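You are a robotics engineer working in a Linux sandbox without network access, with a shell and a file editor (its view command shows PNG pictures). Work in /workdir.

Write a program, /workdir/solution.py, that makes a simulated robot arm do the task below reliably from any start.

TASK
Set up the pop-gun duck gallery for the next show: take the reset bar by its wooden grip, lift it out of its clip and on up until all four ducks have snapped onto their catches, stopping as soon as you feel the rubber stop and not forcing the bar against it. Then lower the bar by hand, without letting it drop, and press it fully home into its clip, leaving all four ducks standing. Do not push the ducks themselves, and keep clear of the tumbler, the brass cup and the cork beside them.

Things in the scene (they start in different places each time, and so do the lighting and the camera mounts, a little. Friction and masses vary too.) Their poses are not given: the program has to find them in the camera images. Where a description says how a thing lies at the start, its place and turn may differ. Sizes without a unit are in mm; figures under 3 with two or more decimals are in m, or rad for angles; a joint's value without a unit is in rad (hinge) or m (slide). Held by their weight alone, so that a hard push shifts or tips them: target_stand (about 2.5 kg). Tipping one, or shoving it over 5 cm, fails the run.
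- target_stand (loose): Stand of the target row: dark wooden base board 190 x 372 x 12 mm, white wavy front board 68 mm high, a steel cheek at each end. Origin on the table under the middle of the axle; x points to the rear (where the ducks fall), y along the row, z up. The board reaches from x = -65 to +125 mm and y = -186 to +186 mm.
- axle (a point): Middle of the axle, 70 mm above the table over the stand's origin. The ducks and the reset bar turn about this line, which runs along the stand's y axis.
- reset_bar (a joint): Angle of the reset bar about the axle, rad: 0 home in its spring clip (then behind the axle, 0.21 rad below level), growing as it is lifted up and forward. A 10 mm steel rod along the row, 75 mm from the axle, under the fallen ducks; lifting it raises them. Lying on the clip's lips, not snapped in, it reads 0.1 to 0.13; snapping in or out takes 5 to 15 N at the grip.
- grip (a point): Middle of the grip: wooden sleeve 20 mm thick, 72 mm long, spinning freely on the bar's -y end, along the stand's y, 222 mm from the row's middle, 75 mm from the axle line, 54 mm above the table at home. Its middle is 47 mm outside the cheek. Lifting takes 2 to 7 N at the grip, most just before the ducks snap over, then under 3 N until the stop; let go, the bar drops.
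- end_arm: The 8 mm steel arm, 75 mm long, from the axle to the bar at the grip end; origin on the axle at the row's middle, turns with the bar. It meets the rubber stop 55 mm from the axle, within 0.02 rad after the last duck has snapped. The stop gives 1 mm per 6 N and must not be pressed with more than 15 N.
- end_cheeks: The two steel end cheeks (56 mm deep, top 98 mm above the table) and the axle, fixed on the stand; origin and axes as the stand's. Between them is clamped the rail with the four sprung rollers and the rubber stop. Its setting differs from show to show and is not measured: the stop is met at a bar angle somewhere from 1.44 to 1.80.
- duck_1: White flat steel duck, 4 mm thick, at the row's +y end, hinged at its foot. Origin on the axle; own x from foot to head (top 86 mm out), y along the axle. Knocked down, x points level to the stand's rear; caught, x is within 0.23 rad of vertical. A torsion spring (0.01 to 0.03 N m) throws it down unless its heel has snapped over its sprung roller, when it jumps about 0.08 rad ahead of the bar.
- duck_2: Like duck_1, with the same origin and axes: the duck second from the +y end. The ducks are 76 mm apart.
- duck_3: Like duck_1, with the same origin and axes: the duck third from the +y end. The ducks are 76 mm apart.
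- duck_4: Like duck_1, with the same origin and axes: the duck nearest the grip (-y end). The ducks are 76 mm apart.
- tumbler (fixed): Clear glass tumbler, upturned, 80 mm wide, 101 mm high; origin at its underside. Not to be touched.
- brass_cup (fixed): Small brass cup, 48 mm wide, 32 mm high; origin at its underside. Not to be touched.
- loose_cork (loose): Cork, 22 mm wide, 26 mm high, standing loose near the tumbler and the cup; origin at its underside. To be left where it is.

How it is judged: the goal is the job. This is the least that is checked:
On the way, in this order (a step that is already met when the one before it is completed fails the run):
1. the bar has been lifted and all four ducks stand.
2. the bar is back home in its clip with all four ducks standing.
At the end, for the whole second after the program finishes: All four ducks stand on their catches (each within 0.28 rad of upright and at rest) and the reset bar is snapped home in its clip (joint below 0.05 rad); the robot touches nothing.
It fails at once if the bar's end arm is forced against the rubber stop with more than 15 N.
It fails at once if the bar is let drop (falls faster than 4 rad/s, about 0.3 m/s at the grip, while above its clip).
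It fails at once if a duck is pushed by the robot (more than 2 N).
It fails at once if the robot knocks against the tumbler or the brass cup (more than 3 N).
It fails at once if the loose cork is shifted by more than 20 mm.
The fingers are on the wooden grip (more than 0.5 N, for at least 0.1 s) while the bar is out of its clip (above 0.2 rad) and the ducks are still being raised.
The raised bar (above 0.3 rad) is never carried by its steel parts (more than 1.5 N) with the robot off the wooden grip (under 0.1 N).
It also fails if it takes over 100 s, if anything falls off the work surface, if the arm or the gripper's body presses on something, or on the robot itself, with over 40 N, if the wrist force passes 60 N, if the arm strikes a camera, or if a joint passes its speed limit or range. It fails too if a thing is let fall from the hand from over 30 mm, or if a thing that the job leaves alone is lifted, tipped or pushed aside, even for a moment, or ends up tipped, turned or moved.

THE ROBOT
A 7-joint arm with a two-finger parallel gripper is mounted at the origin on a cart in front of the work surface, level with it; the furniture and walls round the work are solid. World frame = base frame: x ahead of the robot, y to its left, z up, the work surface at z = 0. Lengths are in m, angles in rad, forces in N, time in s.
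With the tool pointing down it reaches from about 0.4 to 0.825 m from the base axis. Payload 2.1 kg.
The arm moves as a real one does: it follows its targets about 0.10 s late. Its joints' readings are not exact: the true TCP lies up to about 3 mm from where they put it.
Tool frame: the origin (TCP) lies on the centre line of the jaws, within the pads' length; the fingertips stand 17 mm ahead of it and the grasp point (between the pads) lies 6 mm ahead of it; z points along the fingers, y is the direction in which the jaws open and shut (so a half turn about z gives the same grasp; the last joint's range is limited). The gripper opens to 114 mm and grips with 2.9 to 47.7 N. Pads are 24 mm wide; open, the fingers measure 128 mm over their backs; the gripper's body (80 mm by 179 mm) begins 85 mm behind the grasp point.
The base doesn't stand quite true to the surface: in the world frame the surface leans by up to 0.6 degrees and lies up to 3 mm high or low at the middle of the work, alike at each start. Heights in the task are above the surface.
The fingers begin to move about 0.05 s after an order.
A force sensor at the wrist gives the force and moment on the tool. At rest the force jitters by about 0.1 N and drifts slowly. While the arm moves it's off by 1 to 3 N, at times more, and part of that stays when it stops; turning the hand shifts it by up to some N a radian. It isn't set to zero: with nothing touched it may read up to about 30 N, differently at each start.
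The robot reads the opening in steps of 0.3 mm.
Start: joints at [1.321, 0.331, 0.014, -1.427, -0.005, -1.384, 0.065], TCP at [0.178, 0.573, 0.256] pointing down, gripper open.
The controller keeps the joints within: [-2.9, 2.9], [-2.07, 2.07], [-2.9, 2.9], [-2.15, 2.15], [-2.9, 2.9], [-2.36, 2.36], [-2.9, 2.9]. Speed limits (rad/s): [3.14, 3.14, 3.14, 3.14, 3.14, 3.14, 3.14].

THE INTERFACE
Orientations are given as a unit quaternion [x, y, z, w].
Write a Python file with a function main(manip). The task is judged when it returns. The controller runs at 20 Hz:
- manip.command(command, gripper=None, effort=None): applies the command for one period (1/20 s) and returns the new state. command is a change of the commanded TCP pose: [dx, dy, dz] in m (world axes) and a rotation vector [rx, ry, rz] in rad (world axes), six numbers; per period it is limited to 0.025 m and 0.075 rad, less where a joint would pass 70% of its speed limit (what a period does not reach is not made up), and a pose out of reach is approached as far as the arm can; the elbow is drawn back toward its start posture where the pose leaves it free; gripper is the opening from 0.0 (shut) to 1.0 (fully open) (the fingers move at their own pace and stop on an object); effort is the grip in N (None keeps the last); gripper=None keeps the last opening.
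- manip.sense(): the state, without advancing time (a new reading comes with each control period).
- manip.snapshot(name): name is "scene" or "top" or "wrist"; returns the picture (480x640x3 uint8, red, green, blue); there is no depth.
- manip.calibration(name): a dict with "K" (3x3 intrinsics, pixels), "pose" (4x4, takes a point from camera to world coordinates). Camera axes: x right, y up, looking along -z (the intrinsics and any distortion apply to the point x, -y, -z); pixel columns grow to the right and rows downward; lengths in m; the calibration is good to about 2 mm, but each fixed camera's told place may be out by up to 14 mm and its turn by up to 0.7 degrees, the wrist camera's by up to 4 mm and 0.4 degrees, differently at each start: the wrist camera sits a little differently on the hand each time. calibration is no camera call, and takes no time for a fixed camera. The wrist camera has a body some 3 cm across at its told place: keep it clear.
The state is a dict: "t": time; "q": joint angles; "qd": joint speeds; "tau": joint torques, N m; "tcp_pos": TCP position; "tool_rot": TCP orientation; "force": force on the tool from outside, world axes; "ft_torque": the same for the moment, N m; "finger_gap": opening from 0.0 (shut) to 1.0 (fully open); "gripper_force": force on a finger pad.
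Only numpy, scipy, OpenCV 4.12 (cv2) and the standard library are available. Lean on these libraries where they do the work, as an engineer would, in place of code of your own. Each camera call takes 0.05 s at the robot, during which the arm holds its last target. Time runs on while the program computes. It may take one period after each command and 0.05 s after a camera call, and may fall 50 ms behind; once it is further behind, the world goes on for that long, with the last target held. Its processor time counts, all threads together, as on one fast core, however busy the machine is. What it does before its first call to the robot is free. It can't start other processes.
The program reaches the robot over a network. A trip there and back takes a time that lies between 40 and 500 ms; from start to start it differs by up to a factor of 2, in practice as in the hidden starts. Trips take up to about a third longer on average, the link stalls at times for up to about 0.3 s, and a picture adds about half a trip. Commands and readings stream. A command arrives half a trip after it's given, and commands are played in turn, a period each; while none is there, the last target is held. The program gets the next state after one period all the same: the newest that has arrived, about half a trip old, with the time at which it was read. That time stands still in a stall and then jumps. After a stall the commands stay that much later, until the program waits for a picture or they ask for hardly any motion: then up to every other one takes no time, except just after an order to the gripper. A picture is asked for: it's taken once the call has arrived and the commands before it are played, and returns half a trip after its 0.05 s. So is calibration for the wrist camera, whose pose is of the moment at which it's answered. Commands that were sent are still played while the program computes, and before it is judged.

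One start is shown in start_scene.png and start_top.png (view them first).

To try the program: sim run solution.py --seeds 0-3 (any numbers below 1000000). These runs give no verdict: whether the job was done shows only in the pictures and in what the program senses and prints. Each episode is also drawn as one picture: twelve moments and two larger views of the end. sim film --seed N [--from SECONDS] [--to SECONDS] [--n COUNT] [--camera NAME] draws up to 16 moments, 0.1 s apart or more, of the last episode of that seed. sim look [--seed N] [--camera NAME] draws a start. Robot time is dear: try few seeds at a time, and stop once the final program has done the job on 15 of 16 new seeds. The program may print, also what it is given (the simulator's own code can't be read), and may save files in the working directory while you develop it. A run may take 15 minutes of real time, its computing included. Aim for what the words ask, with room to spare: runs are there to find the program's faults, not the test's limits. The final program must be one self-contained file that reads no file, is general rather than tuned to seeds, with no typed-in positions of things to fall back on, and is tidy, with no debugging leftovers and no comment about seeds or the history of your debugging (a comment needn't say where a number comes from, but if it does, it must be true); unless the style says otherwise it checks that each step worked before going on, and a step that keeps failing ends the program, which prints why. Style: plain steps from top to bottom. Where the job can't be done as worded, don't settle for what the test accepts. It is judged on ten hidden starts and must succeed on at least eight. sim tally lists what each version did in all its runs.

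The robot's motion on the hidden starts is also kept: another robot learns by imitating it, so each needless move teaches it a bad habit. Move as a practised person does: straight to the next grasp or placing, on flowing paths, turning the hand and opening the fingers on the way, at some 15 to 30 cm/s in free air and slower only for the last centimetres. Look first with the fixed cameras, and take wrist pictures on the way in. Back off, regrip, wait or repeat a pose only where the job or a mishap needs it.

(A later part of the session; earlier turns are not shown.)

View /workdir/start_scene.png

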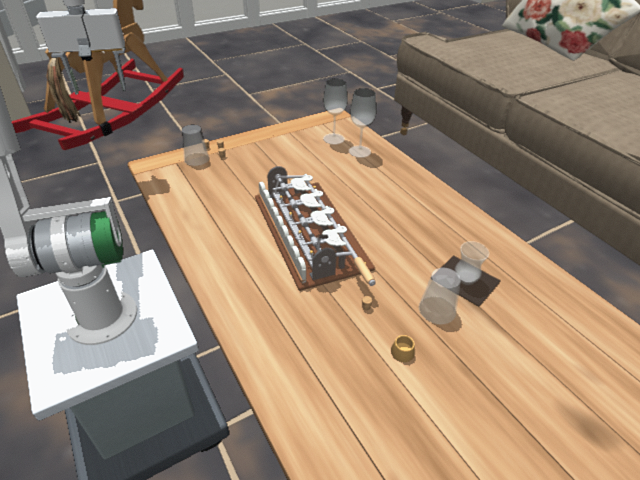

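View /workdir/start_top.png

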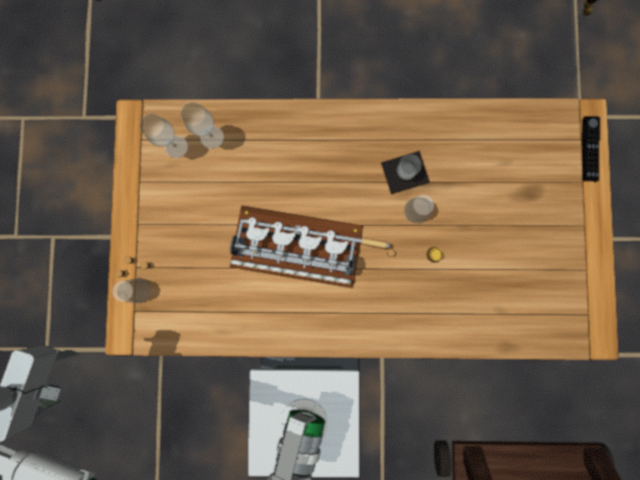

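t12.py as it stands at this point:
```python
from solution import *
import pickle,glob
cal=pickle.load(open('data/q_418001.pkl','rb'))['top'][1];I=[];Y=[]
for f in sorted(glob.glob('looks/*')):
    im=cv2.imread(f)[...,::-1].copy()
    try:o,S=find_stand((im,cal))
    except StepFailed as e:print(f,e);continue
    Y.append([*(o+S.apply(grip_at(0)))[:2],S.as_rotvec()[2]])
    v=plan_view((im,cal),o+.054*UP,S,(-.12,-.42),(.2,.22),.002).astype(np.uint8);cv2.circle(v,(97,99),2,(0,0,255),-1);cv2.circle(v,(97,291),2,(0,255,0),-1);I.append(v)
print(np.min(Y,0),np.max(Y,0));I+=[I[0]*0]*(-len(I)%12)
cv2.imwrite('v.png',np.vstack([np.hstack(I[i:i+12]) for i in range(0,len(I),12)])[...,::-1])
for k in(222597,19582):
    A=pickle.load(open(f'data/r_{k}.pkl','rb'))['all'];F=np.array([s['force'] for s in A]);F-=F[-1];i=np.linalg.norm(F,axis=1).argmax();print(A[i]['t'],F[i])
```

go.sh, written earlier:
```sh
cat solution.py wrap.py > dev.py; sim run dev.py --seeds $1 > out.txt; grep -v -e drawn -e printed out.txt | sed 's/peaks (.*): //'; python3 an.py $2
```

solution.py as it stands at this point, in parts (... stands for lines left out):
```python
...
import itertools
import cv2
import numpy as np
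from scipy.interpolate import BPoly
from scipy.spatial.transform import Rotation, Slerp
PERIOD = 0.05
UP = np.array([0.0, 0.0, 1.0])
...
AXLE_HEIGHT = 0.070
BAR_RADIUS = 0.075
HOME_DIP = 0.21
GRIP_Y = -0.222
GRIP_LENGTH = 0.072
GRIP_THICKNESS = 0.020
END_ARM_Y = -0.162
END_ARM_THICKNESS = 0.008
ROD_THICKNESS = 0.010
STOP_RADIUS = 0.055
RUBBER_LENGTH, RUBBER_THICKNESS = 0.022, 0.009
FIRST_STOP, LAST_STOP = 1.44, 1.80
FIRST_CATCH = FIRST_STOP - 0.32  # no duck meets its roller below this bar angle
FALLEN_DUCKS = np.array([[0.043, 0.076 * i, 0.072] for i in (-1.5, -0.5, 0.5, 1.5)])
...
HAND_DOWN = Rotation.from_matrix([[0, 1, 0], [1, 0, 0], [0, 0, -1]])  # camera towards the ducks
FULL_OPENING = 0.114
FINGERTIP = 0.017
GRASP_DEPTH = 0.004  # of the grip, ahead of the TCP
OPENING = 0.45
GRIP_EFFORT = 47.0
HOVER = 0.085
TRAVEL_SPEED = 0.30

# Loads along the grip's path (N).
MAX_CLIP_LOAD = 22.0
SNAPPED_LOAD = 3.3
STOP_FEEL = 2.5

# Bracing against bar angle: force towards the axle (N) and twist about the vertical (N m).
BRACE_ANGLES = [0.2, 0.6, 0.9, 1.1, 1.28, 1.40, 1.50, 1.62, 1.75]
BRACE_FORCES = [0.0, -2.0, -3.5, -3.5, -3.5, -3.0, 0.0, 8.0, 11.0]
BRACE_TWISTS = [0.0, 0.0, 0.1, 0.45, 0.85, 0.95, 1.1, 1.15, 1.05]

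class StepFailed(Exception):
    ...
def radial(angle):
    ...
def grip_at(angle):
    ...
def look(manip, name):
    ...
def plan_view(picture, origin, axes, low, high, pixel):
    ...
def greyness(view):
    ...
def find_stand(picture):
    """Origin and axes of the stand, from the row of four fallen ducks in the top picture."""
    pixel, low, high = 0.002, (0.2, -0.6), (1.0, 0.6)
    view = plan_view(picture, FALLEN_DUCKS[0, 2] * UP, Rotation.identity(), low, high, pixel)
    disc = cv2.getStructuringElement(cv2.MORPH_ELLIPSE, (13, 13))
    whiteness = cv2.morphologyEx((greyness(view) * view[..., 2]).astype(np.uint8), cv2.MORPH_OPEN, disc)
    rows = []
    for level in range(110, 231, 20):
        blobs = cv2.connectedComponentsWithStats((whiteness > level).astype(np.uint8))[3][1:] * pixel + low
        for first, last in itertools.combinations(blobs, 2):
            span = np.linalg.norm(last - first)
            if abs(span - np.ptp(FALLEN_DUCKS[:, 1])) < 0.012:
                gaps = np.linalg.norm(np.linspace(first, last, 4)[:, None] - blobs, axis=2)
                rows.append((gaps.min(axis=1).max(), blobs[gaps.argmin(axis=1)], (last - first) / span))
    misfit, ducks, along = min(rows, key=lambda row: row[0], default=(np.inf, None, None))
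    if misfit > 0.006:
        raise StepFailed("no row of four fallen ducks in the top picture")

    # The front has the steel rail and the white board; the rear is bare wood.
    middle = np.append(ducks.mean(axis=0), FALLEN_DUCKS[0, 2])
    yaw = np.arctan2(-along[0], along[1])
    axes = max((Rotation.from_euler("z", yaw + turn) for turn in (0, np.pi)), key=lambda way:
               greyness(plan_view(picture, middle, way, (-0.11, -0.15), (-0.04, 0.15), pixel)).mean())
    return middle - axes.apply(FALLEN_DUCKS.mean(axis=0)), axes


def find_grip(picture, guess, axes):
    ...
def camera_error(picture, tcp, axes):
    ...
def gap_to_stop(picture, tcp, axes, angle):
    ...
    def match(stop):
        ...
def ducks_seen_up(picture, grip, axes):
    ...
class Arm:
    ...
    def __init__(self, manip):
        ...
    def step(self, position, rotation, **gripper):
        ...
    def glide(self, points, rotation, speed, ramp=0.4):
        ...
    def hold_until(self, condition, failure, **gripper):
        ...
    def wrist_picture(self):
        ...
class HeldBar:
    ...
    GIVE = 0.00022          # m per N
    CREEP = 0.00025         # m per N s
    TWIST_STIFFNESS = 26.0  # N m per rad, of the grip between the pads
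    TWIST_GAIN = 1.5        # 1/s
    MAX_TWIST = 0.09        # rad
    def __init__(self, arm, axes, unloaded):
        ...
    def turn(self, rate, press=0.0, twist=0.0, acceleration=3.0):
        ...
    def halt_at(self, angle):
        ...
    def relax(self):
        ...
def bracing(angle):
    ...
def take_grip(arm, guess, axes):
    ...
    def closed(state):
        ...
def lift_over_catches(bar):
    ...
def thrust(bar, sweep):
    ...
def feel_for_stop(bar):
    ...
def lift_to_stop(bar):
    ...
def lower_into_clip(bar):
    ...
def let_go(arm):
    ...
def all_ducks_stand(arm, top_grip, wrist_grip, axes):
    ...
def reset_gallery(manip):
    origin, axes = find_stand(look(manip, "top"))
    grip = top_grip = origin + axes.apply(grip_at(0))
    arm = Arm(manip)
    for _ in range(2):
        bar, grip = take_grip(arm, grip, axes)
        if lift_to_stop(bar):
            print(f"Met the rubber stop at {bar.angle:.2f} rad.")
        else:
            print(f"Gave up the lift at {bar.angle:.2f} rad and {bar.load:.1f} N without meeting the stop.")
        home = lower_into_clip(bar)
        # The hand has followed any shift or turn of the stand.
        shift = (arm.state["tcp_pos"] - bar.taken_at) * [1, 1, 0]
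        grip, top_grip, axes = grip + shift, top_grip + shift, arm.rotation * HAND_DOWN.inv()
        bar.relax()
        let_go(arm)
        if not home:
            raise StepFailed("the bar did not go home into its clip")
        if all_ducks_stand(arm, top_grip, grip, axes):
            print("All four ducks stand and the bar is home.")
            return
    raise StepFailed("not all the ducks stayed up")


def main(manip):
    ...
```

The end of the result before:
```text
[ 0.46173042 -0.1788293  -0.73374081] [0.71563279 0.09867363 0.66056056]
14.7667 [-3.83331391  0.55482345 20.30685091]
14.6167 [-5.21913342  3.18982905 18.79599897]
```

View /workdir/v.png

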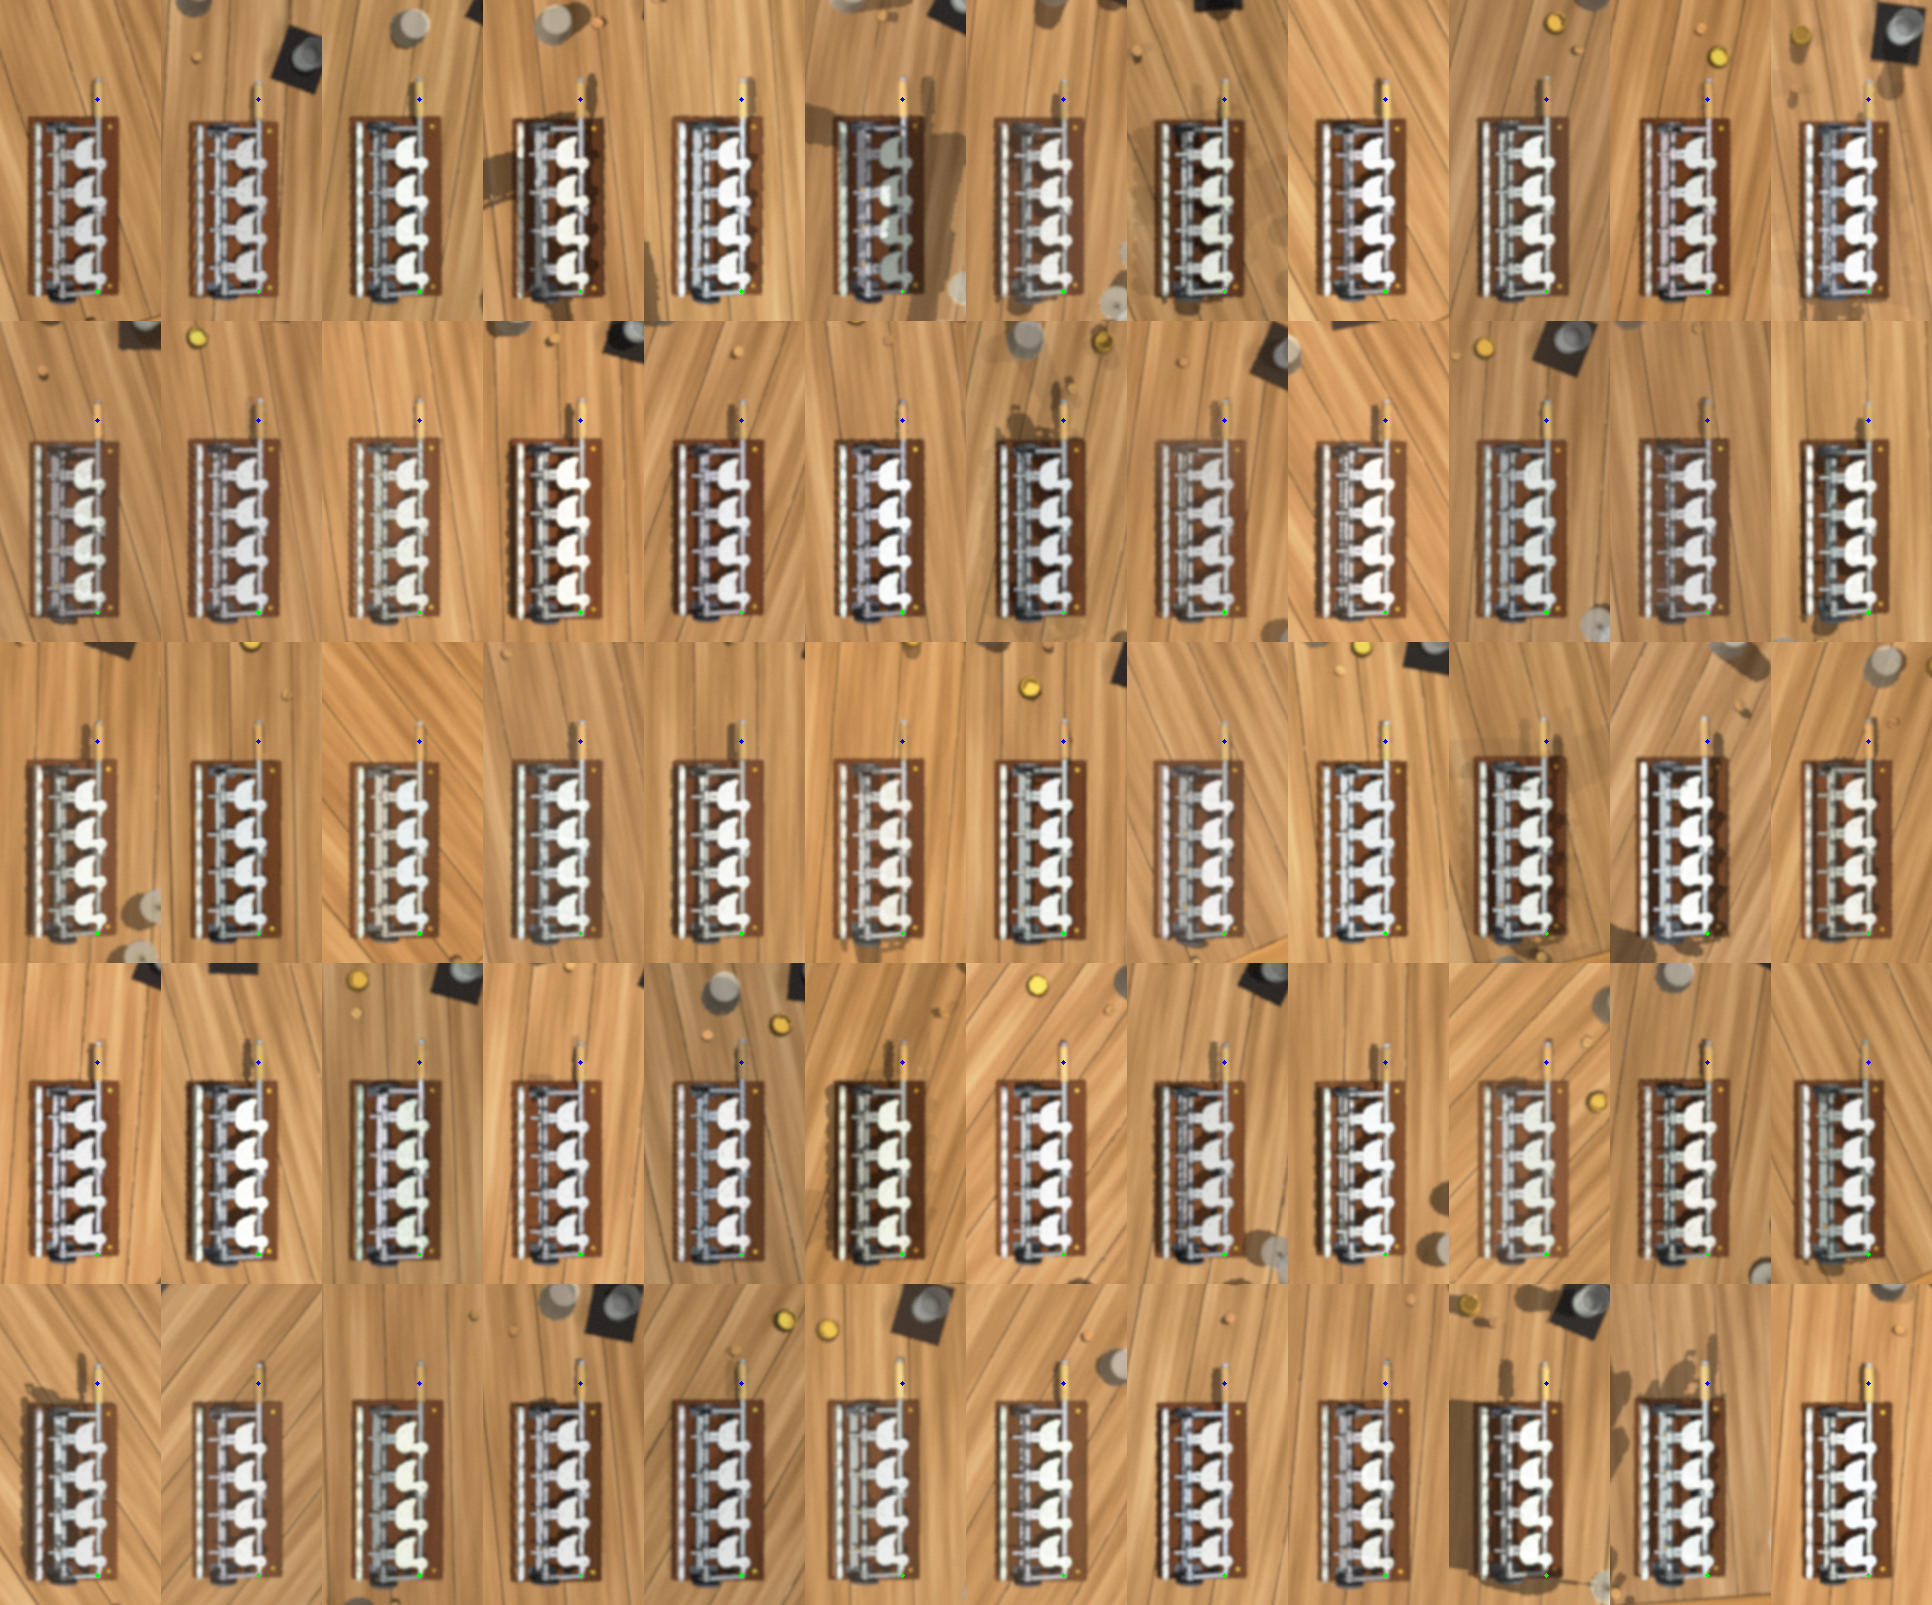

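```bash
cd /workdir; sed -i 's/range(110, 231, 20)/range(70, 231, 20)/' solution.py; python3 t12.py | head -3; bash go.sh 203,205,219,226,240,241,242,245 2
```

View /workdir/v.png

View /workdir/v2.png

```text
[ 0.46173042 -0.1788293  -0.73374081] [0.71563279 0.09867363 0.66056056]
14.7667 [-3.83331391  0.55482345 20.30685091]
14.6167 [-5.21913342  3.18982905 18.79599897]
seed 203: ran (15.62 s)
  {'wrist_N': 11.45, 'joint_speed': 0.3}
      find_stand (array([0.416, 0.13 , 0.   ]), np.float64(0.12))
      find_grip [  5. -19.   0.]
      camera_error 1.5
    Met the rubber stop at 1.51 rad.
      ducks_seen_up [ True  True  True  True]
    All four ducks stand and the bar is home.
      done at 13.7667 id 519621
seed 205: ran (16.6 s)
  {'wrist_N': 11.14, 'joint_speed': 0.29}
      find_stand (array([0.609, 0.156, 0.   ]), np.float64(-0.17))
      find_grip [2.  0.5 0. ]
      camera_error -1.0
    Met the rubber stop at 1.52 rad.
      ducks_seen_up [ True  True  True  True]
    All four ducks stand and the bar is home.
      done at 14.6167 id 470562
seed 219: ran (17.16 s)
  {'wrist_N': 18.69, 'joint_speed': 0.25}
      find_stand (array([0.575, 0.095, 0.   ]), np.float64(-0.13))
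      find_grip [13. -7.  0.]
      camera_error 1.5
    Met the rubber stop at 1.47 rad.
      ducks_seen_up [ True  True  True  True]
    All four ducks stand and the bar is home.
      done at 15.3 id 811991
seed 226: ran (16.84 s)
  {'wrist_N': 16.13, 'joint_speed': 0.41}
      find_stand (array([ 0.492,  0.185, -0.   ]), np.float64(0.68))
      find_grip [-5.  15.5  0. ]
      camera_error 1.0
    Met the rubber stop at 1.59 rad.
      ducks_seen_up [False  True  True  True]
      ducks_seen_up [ True False False False]
    All four ducks stand and the bar is home.
      done at 14.95 id 52490
seed 240: ran (17.45 s)
  {'wrist_N': 19.5, 'joint_speed': 0.32}
      find_stand (array([0.422, 0.054, 0.   ]), np.float64(0.2))
      find_grip [14. -4.  0.]
      camera_error 2.0
    Met the rubber stop at 1.58 rad.
      ducks_seen_up [ True  True  True  True]
    All four ducks stand and the bar is home.
      done at 15.4833 id 757441
seed 241: ran (16.68 s)
  {'wrist_N': 15.5, 'joint_speed': 0.27}
      find_stand (array([0.507, 0.108, 0.   ]), np.float64(-0.32))
      find_grip [ 6.5 -4.5  0. ]
      camera_error 1.0
    Met the rubber stop at 1.50 rad.
      ducks_seen_up [ True  True  True  True]
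    All four ducks stand and the bar is home.
      done at 14.4917 id 504551
seed 242: ran (16.85 s)
  {'wrist_N': 13.73, 'joint_speed': 0.23}
      find_stand (array([0.598, 0.125, 0.   ]), np.float64(-0.61))
      find_grip [ 3. -4.  0.]
      camera_error -1.0
    Met the rubber stop at 1.61 rad.
      ducks_seen_up [ True  True  True  True]
    All four ducks stand and the bar is home.
      done at 14.8 id 346177
seed 245: ran (16.55 s)
  {'wrist_N': 12.6, 'joint_speed': 0.23}
      find_stand (array([0.63 , 0.025, 0.   ]), np.float64(-0.75))
      find_grip [-4.5  1.   0. ]
      camera_error -1.0
    Met the rubber stop at 1.55 rad.
      ducks_seen_up [ True  True  True  True]
    All four ducks stand and the bar is home.
      done at 14.5167 id 755357
8 run
203 top 1.52 snap peak 6.7 stop load 4.8 home load -5.9 end-start [-0.2  0.3 -0.3] maxgap 19.2
205 top 1.54 snap peak 5.5 stop load 3.8 home load -5.7 end-start [ 0.3  0.2 -0.2] maxgap 19.2
219 top 1.51 snap peak 6.9 stop load 4.4 home load -5.9 end-start [-0.6  0.9 -0.3] maxgap 19.2
226 top 1.61 snap peak 5.0 stop load 4.2 home load -5.6 end-start [ 0.5  0.5 -0.2] maxgap 19.2
240 top 1.60 snap peak 6.5 stop load 5.4 home load -5.6 end-start [-0.9  0.7 -0.4] maxgap 19.2
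241 top 1.53 snap peak 6.5 stop load 4.9 home load -6.3 end-start [-0.7  0.2 -0.3] maxgap 19.2
242 top 1.61 snap peak 5.7 stop load 4.3 home load -6.5 end-start [-0.4 -0.2 -0.3] maxgap 19.2
245 top 1.56 snap peak 5.8 stop load 4.7 home load -6.5 end-start [-0.  -0.2 -0.3] maxgap 19.2
```

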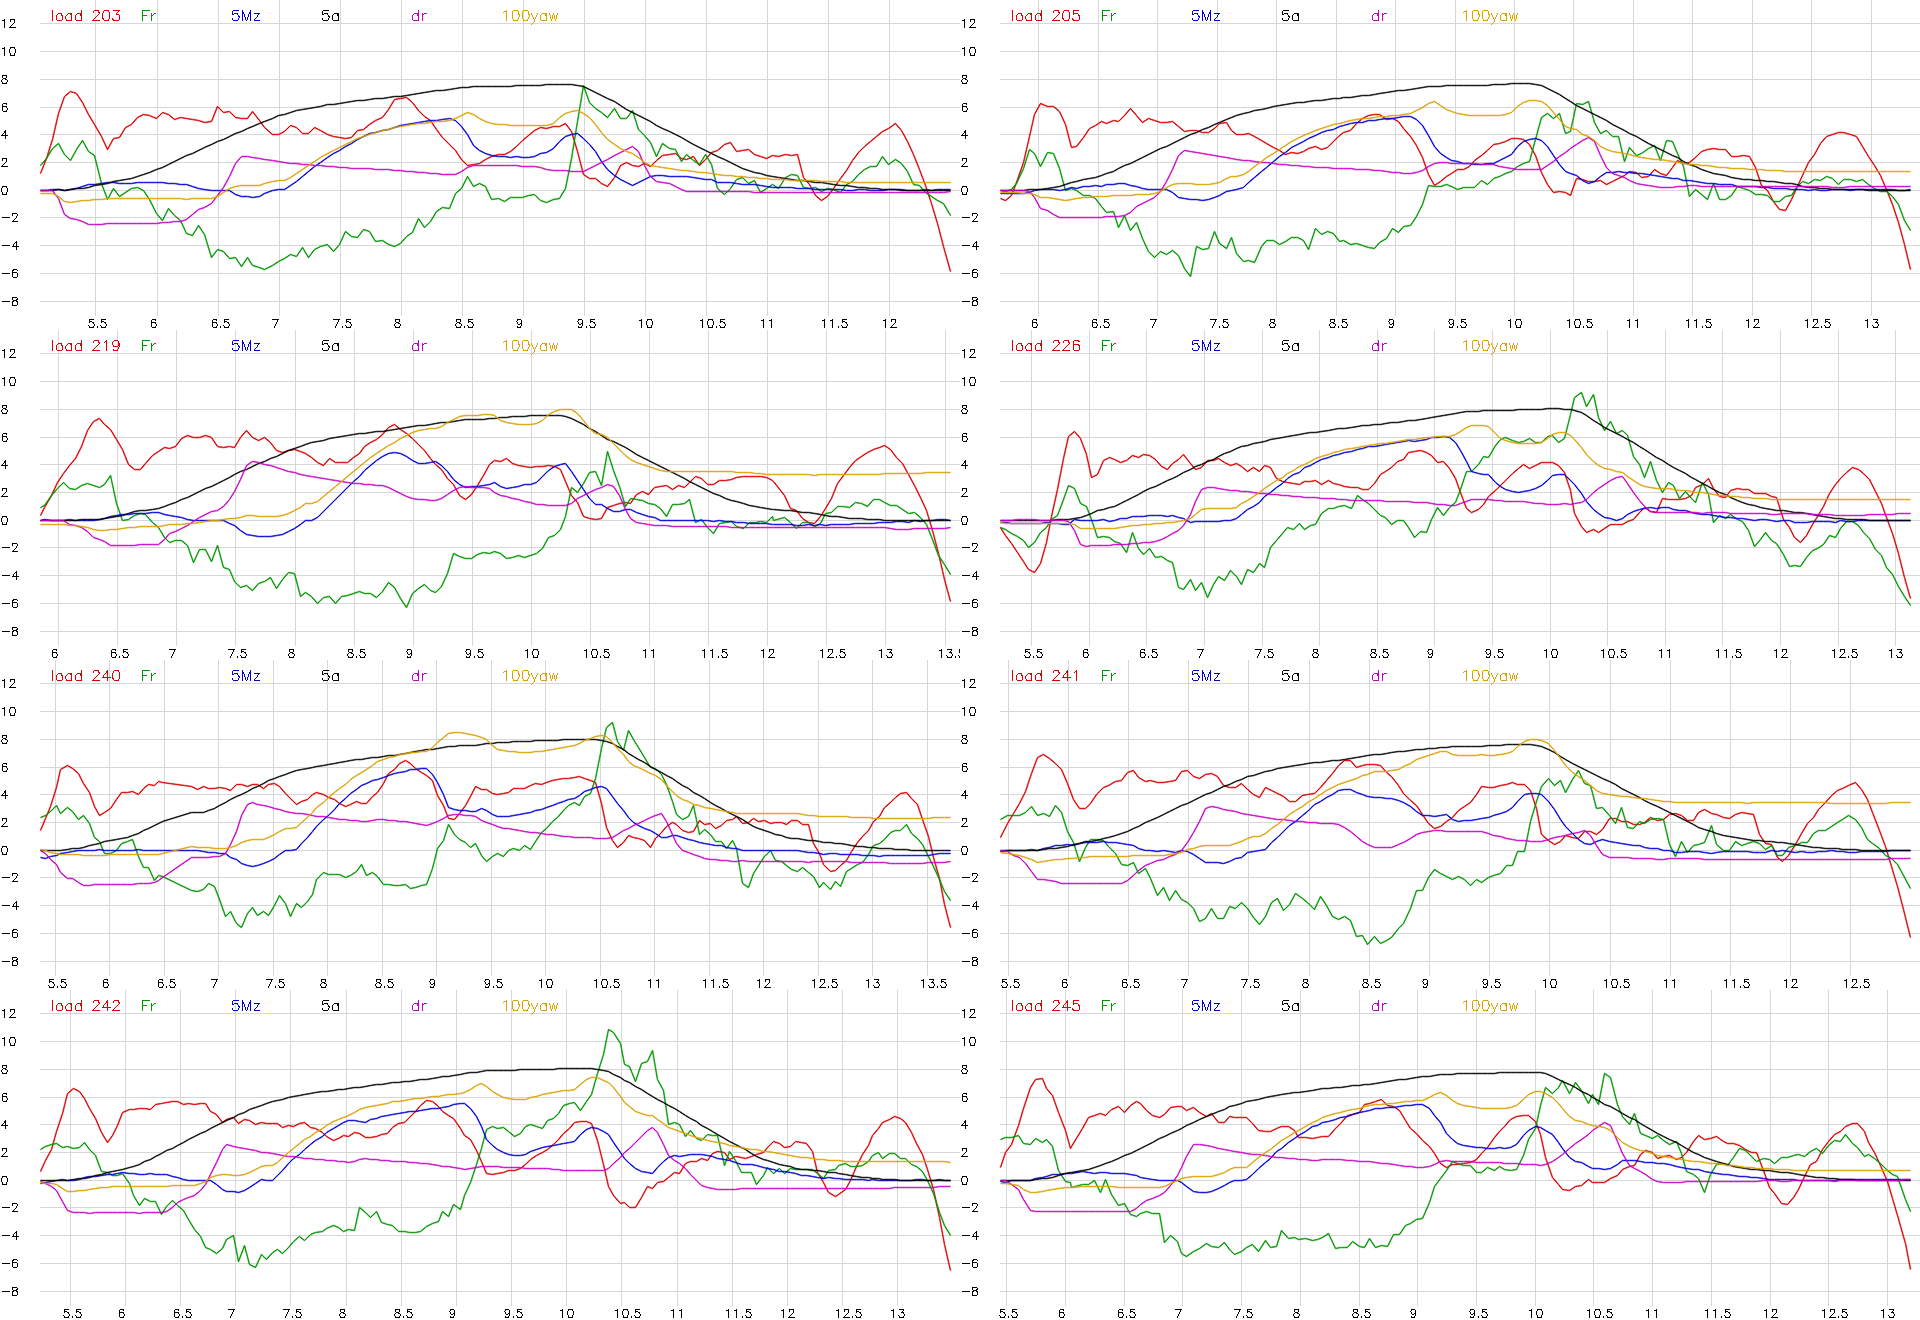

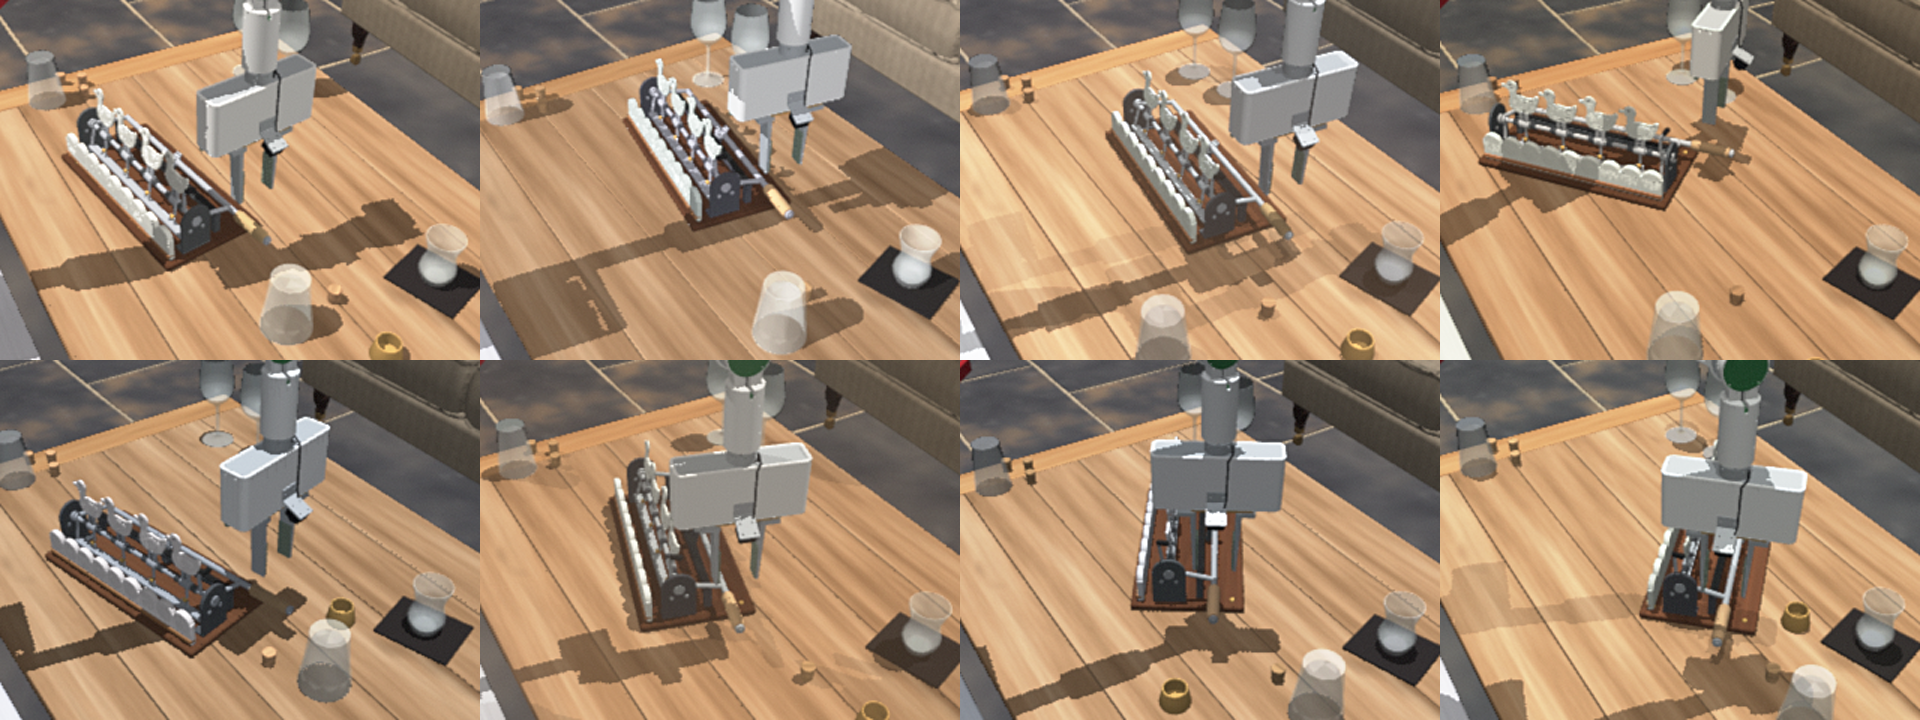

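```bash
cd /workdir; sed -i 's/^STOP_FEEL = 2.5/STOP_FEEL = 1.8/; s/Met the rubber stop at {bar.angle:.2f} rad\./Met the rubber stop at {bar.angle:.2f} rad with {bar.load:.1f} N./' solution.py; sed -n '1,55p;155,420p' solution.py; sim run solution.py --seeds 1000-1007 | tee f1.txt
```

```text
"""Reset the duck gallery: lift the bar to its rubber stop, then press it home in its clip.

The hand points down and holds the grip across its thickness. The grip spins freely, so the
hand only has to carry it round the axle. The stand slides easily, so the hand yields to the
bar's true path, and braces the stand through the grip while the ducks snap over.
"""
import itertools

import cv2
import numpy as np
from scipy.interpolate import BPoly
from scipy.spatial.transform import Rotation, Slerp

PERIOD = 0.05
UP = np.array([0.0, 0.0, 1.0])

# The gallery, in the stand's axes (m, rad).
AXLE_HEIGHT = 0.070
BAR_RADIUS = 0.075
HOME_DIP = 0.21
GRIP_Y = -0.222
GRIP_LENGTH = 0.072
GRIP_THICKNESS = 0.020
END_ARM_Y = -0.162
END_ARM_THICKNESS = 0.008
ROD_THICKNESS = 0.010
STOP_RADIUS = 0.055
RUBBER_LENGTH, RUBBER_THICKNESS = 0.022, 0.009
FIRST_STOP, LAST_STOP = 1.44, 1.80
FIRST_CATCH = FIRST_STOP - 0.32  # no duck meets its roller below this bar angle
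FALLEN_DUCKS = np.array([[0.043, 0.076 * i, 0.072] for i in (-1.5, -0.5, 0.5, 1.5)])

# The hand.
HAND_DOWN = Rotation.from_matrix([[0, 1, 0], [1, 0, 0], [0, 0, -1]])  # camera towards the ducks
FULL_OPENING = 0.114
FINGERTIP = 0.017
GRASP_DEPTH = 0.004  # of the grip, ahead of the TCP
OPENING = 0.45
GRIP_EFFORT = 47.0
HOVER = 0.085
TRAVEL_SPEED = 0.30

# Loads along the grip's path (N).
MAX_CLIP_LOAD = 22.0
SNAPPED_LOAD = 3.3
STOP_FEEL = 1.8

# Bracing against bar angle: force towards the axle (N) and twist about the vertical (N m).
BRACE_ANGLES = [0.2, 0.6, 0.9, 1.1, 1.28, 1.40, 1.50, 1.62, 1.75]
BRACE_FORCES = [0.0, -2.0, -3.5, -3.5, -3.5, -3.0, 0.0, 8.0, 11.0]
BRACE_TWISTS = [0.0, 0.0, 0.1, 0.45, 0.85, 0.95, 1.1, 1.15, 1.05]


class StepFailed(Exception):
    """A step did not work; the message says why."""
        rubber = STOP_RADIUS * radial(stop) + (END_ARM_THICKNESS + RUBBER_LENGTH) / 2 * radial(stop + np.pi / 2)
        view = plan_view(picture, axle + axes.apply(rubber), axes, -window, window, pixel).max(axis=2)
        view = np.minimum(view, 2 * np.percentile(view, 10))
        return cv2.matchTemplate(view, outside, cv2.TM_CCOEFF_NORMED).max()

    score, gap = max((match(angle + gap), gap) for gap in np.arange(-0.05, 0.35, 0.01))
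    return gap if score > 0.55 else None


def ducks_seen_up(picture, grip, axes):
    """For each duck, whether wood now shows where its body lay."""
    origin = grip - axes.apply(grip_at(0))
    patches = [plan_view(picture, origin + axes.apply(body), axes, (-0.010, -0.012), (0.012, 0.012), 0.001)
               for body in FALLEN_DUCKS]
    return np.array([(greyness(patch) < 0.5).mean() > 0.25 for patch in patches])


# ---------------------------------------------------------------- moving

class Arm:
    """Keeps the commanded pose and the newest state."""

    def __init__(self, manip):
        self.manip = manip
        self.state = manip.sense()
        self.position = np.array(self.state["tcp_pos"])
        self.rotation = Rotation.from_quat(self.state["tool_rot"])
        self.fresh, self.speed = True, 0.0

    def step(self, position, rotation, **gripper):
        change = np.append(position - self.position, (rotation * self.rotation.inv()).as_rotvec())
        state = self.manip.command(change, **gripper)
        self.fresh = state["t"] > self.state["t"]
        if self.fresh:
            self.speed = np.linalg.norm(state["tcp_pos"] - self.state["tcp_pos"]) / (state["t"] - self.state["t"])
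        self.state, self.position, self.rotation = state, position, rotation

    def glide(self, points, rotation, speed, ramp=0.4):
        """Follow a Bezier curve through free air, turning the hand and setting the fingers on the way."""
        curve = BPoly(np.array([self.position, *points])[:, None], [0, 1])
        u = np.linspace(0, 1, 200)
        length = np.append(0, np.linalg.norm(np.diff(curve(u), axis=0), axis=1).cumsum())
        turn = Slerp([0, 1], Rotation.concatenate([self.rotation, rotation]))
        duration = max(length[-1] / speed, ramp) + ramp
        t = np.arange(PERIOD / 2, duration, PERIOD)
        pace = np.sin(np.pi / 2 * np.minimum(np.minimum(t, duration - t) / ramp, 1)) ** 2
        for done in np.minimum(pace.cumsum() / pace.sum(), 1):
            self.step(curve(np.interp(done * length[-1], length, u)), turn(done), gripper=OPENING)

    def hold_until(self, condition, failure, **gripper):
        for _ in range(round(2.5 / PERIOD)):
            self.step(self.position, self.rotation, **gripper)
            gripper = {}
            if condition(self.state):
                return
        raise StepFailed(failure)

    def wrist_picture(self):
        self.hold_until(lambda state: self.speed < 0.03, "the arm did not come to rest for a picture")
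        return look(self.manip, "wrist")


class HeldBar:
    """Carries the grip round the axle, yielding along the arm and along the axle."""

    GIVE = 0.00022          # m per N
    CREEP = 0.00025         # m per N s
    TWIST_STIFFNESS = 26.0  # N m per rad, of the grip between the pads
    TWIST_GAIN = 1.5        # 1/s
    MAX_TWIST = 0.09        # rad

    def __init__(self, arm, axes, unloaded):
        self.arm, self.axes = arm, axes
        self.zero_force = np.mean([state["force"] for state in unloaded], axis=0)
        self.zero_moment = np.mean([state["ft_torque"][2] for state in unloaded])
        self.taken_at = arm.state["tcp_pos"]
        self.offset = arm.position - self.taken_at
        self.axle = self.taken_at - axes.apply(BAR_RADIUS * radial(0))
        self.target = self.rate = 0.0   # commanded bar angle and its rate
        self.angle = self.load = 0.0    # measured bar angle, and force that resists lifting
        self.error, self.drift, self.trim = np.zeros(2), np.zeros(2), 0.0

    def turn(self, rate, press=0.0, twist=0.0, acceleration=3.0):
        """One period at a rate (rad/s), pressing towards the axle (N) and twisting the grip (N m)."""
        arm = self.arm
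        self.rate += np.clip(rate - self.rate, -acceleration * PERIOD, acceleration * PERIOD)
        self.target += self.rate * PERIOD
        outward, along = self.GIVE * self.error + self.drift
        place = (BAR_RADIUS + outward) * radial(self.target) + [0, along, 0]
        yaw = np.clip((twist + self.trim) / self.TWIST_STIFFNESS, -self.MAX_TWIST, self.MAX_TWIST)
        arm.step(self.axle + self.offset + self.axes.apply(place),
                 Rotation.from_euler("z", yaw) * self.axes * HAND_DOWN)
        if not arm.fresh:
            return
        if arm.state["finger_gap"] * FULL_OPENING < GRIP_THICKNESS / 2:
            raise StepFailed("the grip slipped out of the fingers")
        x, _, z = self.axes.apply(arm.state["tcp_pos"] - self.axle, inverse=True)
        self.angle = np.arctan2(z, x) + HOME_DIP
        force = self.axes.apply(arm.state["force"] - self.zero_force, inverse=True)
        self.load += 0.5 * (-force @ radial(self.angle + np.pi / 2) - self.load)
        self.error += 0.5 * (np.array([force @ radial(self.angle) - press, force[1]]) - self.error)
        self.drift += self.CREEP * self.error * PERIOD
        self.trim += self.TWIST_GAIN * (twist + arm.state["ft_torque"][2] - self.zero_moment) * PERIOD

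    def halt_at(self, angle):
        """Stop, taking the bar to be at this angle and the rest of the travel as the stand's sliding."""
        self.axle = self.axle + self.axes.apply((grip_at(self.angle) - grip_at(angle)) * [1, 0, 0])
        self.target, self.angle, self.rate = angle + (self.target - self.angle) / 2, angle, 0.0
        self.turn(0.0, *bracing(angle))

    def relax(self):
        """Bring the target back to where the hand is, so that it does not spring when it lets go."""
        self.arm.step(self.arm.state["tcp_pos"] + self.offset, self.arm.rotation)


def bracing(angle):
    """Press and twist that put the least strain on the stand's hold on the table."""
    return np.array([np.interp(angle, BRACE_ANGLES, table) for table in (BRACE_FORCES, BRACE_TWISTS)])


# ---------------------------------------------------------------- the steps

def take_grip(arm, guess, axes):
    """Come in over the grip, sight it with the wrist camera, go down and close on it."""
    hover = guess + HOVER * UP
    above = np.append(hover[:2], max(arm.position[2], hover[2]))
    arm.glide([above, above, hover], axes * HAND_DOWN, TRAVEL_SPEED)
    picture = arm.wrist_picture()
    tcp = arm.manip.sense()["tcp_pos"]
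    grip = find_grip(picture, guess, axes) - camera_error(picture, tcp, axes)

    goal = arm.position + grip + GRASP_DEPTH * UP - tcp
    arm.glide([goal + 0.6 * HOVER * UP, goal + 0.4 * HOVER * UP, goal], arm.rotation, 0.16)
    unloaded = []

    def closed(state):
        if state["finger_gap"] * FULL_OPENING > GRIP_THICKNESS + 0.008:
            unloaded.append(state)
        return state["gripper_force"] > 0.7 * GRIP_EFFORT

    arm.hold_until(closed, "the fingers did not close on the grip", gripper=0.0, effort=GRIP_EFFORT)
    width = arm.state["finger_gap"] * FULL_OPENING
    if abs(width - GRIP_THICKNESS) > 0.004:
        let_go(arm)
        raise StepFailed(f"the fingers closed to {width * 1000:.0f} mm, which is not the grip")
    return HeldBar(arm, axes, unloaded[-4:]), grip


def lift_over_catches(bar):
    """Lift until the load has risen on the rollers and fallen again. False if the bar stalls."""
    lightest, peak = np.inf, 0.0
    rollers = None  # bar angle at which the load began to rise
    while bar.angle < LAST_STOP:
        rate = np.interp(bar.target, [0.05, 0.3, 0.95, 1.25], [0.2, 0.8, 0.8, 0.2])
        blind = not bar.arm.fresh and rollers is not None and bar.target > rollers + 0.14
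        bar.turn(0.0 if blind else rate, *bracing(bar.target))
        if bar.angle < FIRST_CATCH:
            if bar.load > (MAX_CLIP_LOAD if bar.angle < 0.25 else 12.0):
                break
            continue
        lightest = min(lightest, bar.load)
        if bar.load < min(peak - 2.0, SNAPPED_LOAD) and bar.angle > FIRST_STOP - 0.12:
            return True
        if bar.load > lightest + 1.1:
            peak, rollers = max(peak, bar.load), rollers or bar.angle
        elif peak < lightest + 1.6:
            peak, rollers = 0.0, None
        overdue = rollers is not None and bar.angle > rollers + 0.11 + 0.04 * (peak - bar.load)
        if overdue or bar.load > min(lightest + 4.5, 8.0):
            break
    bar.halt_at(min(bar.angle, rollers + 0.06) if rollers else bar.angle)
    return False


def thrust(bar, sweep):
    """A short brisk stroke, in which the stand's inertia holds it better than its friction does."""
    for share in (0.25, 0.5, 0.25, 0, 0, 0, 0, 0, 0, 0):
        bar.turn(share * sweep / PERIOD, *bracing(bar.target), acceleration=np.inf)


def feel_for_stop(bar):
    """Creep on until the load rises on the rubber."""
    lightest, limit = bar.load, bar.target + 0.22
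    while bar.target < limit:
        bar.turn(0.08 if bar.arm.fresh else 0.0, *(bracing(bar.target) * [1.0, 0.7]))
        lightest = min(lightest, bar.load)
        if bar.load > lightest + STOP_FEEL:
            return True
    return False


def lift_to_stop(bar):
    """Raise the ducks. If the stand slides before they snap, sight the stop and thrust up to it."""
    snapped = lift_over_catches(bar)
    for _ in range(3):
        if snapped or bar.angle < FIRST_CATCH:
            break
        picture = bar.arm.wrist_picture()
        gap = gap_to_stop(picture, bar.arm.manip.sense()["tcp_pos"], bar.axes, bar.target)
        if gap is None:
            return False
        if gap < 0.02:
            return True
        print(f"The bar stalled {gap:.2f} rad short of the stop; taking it over briskly.")
        thrust(bar, gap)
        snapped = bar.load < SNAPPED_LOAD
    return snapped and feel_for_stop(bar)


def lower_into_clip(bar):
    """Carry the bar back down and press until it bears on its seat."""
    top = bar.target
    while bar.target > -0.2 and bar.load > -MAX_CLIP_LOAD:
        rate = np.interp(bar.target, [0.0, 0.15, 0.4], [0.1, 0.25, 0.9])
        share = np.interp(bar.target, [top - 0.2, top], [0, 1])
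        bar.turn(-rate, *(share * bracing(top)))
        if bar.angle < 0.04 and bar.load < -5.0:
            return True
    return bar.angle < 0.05


def let_go(arm):
    arm.hold_until(lambda state: state["finger_gap"] * FULL_OPENING > GRIP_THICKNESS + 0.006,
                   "the fingers did not open", gripper=OPENING)
    arm.glide([arm.position + HOVER * UP], arm.rotation, 0.22)


def all_ducks_stand(arm, top_grip, wrist_grip, axes):
    """Check from where the hand is; look from over the row only if a duck is still in doubt."""
    up = ducks_seen_up(look(arm.manip, "top"), top_grip, axes)
    if not up.all():
        up |= ducks_seen_up(arm.wrist_picture(), wrist_grip, axes)
    if not up.all():
        lookout = wrist_grip + axes.apply([0.05, -0.01, 0.25] - grip_at(0))
        arm.glide([np.append(arm.position[:2], lookout[2]), lookout], arm.rotation, TRAVEL_SPEED)
        up |= ducks_seen_up(arm.wrist_picture(), wrist_grip, axes)
    return up.all()


def reset_gallery(manip):
    origin, axes = find_stand(look(manip, "top"))
    grip = top_grip = origin + axes.apply(grip_at(0))
    arm = Arm(manip)
    for _ in range(2):
        bar, grip = take_grip(arm, grip, axes)
        if lift_to_stop(bar):
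            print(f"Met the rubber stop at {bar.angle:.2f} rad with {bar.load:.1f} N.")
        else:
            print(f"Gave up the lift at {bar.angle:.2f} rad and {bar.load:.1f} N without meeting the stop.")
        home = lower_into_clip(bar)
        # The hand has followed any shift or turn of the stand.
        shift = (arm.state["tcp_pos"] - bar.taken_at) * [1, 1, 0]
        grip, top_grip, axes = grip + shift, top_grip + shift, arm.rotation * HAND_DOWN.inv()
        bar.relax()
        let_go(arm)
        if not home:
            raise StepFailed("the bar did not go home into its clip")
        if all_ducks_stand(arm, top_grip, grip, axes):
            print("All four ducks stand and the bar is home.")
            return
    raise StepFailed("not all the ducks stayed up")


def main(manip):
    try:
        reset_gallery(manip)
seed 1000: ran (15.86 s)
  peaks (forces smoothed over 0.04 s; joint_speed as a share of its limit): {'wrist_N': 16.54, 'joint_speed': 0.27}
  printed:
    Met the rubber stop at 1.58 rad with 3.4 N.
    All four ducks stand and the bar is home.
seed 1001: ran (15.59 s)
  peaks (forces smoothed over 0.04 s; joint_speed as a share of its limit): {'wrist_N': 11.86, 'joint_speed': 0.28}
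  printed:
    Met the rubber stop at 1.45 rad with 3.6 N.
    All four ducks stand and the bar is home.
seed 1002: ran (15.67 s)
  peaks (forces smoothed over 0.04 s; joint_speed as a share of its limit): {'wrist_N': 10.05, 'joint_speed': 0.23}
  printed:
    Met the rubber stop at 1.52 rad with 3.5 N.
    All four ducks stand and the bar is home.
seed 1003: ran (16.47 s)
  peaks (forces smoothed over 0.04 s; joint_speed as a share of its limit): {'wrist_N': 13.1, 'joint_speed': 0.27}
  printed:
    Met the rubber stop at 1.62 rad with 3.5 N.
    All four ducks stand and the bar is home.
seed 1004: ran (19.29 s)
  peaks (forces smoothed over 0.04 s; joint_speed as a share of its limit): {'wrist_N': 10.59, 'joint_speed': 0.31}
  printed:
    The bar stalled 0.19 rad short of the stop; taking it over briskly.
    The bar stalled 0.16 rad short of the stop; taking it over briskly.
    The bar stalled 0.09 rad short of the stop; taking it over briskly.
    Gave up the lift at 1.88 rad and 6.7 N without meeting the stop.
    All four ducks stand and the bar is home.
seed 1005: ran (18.21 s)
  peaks (forces smoothed over 0.04 s; joint_speed as a share of its limit): {'wrist_N': 11.12, 'joint_speed': 0.25}
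  printed:
    The bar stalled 0.19 rad short of the stop; taking it over briskly.
    Met the rubber stop at 1.78 rad with 3.0 N.
    All four ducks stand and the bar is home.
seed 1006: ran (16.03 s)
  peaks (forces smoothed over 0.04 s; joint_speed as a share of its limit): {'wrist_N': 13.66, 'joint_speed': 0.23}
  printed:
    Met the rubber stop at 1.63 rad with 3.3 N.
    All four ducks stand and the bar is home.
seed 1007: ran (17.52 s)
  peaks (forces smoothed over 0.04 s; joint_speed as a share of its limit): {'wrist_N': 16.54, 'joint_speed': 0.24}
  printed:
    The bar stalled 0.13 rad short of the stop; taking it over briskly.
    Met the rubber stop at 1.61 rad with 2.9 N.
    All four ducks stand and the bar is home.
seed 1000 drawn, picture: /workdir/pics/film_36_1000.png
seed 1001 drawn, picture: /workdir/pics/film_36_1001.png
seed 1002 drawn, picture: /workdir/pics/film_36_1002.png
seed 1003 drawn, picture: /workdir/pics/film_36_1003.png
seed 1004 drawn, picture: /workdir/pics/film_36_1004.png
seed 1005 drawn, picture: /workdir/pics/film_36_1005.png
seed 1006 drawn, picture: /workdir/pics/film_36_1006.png
seed 1007 drawn, picture: /workdir/pics/film_36_1007.png
8 run
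```

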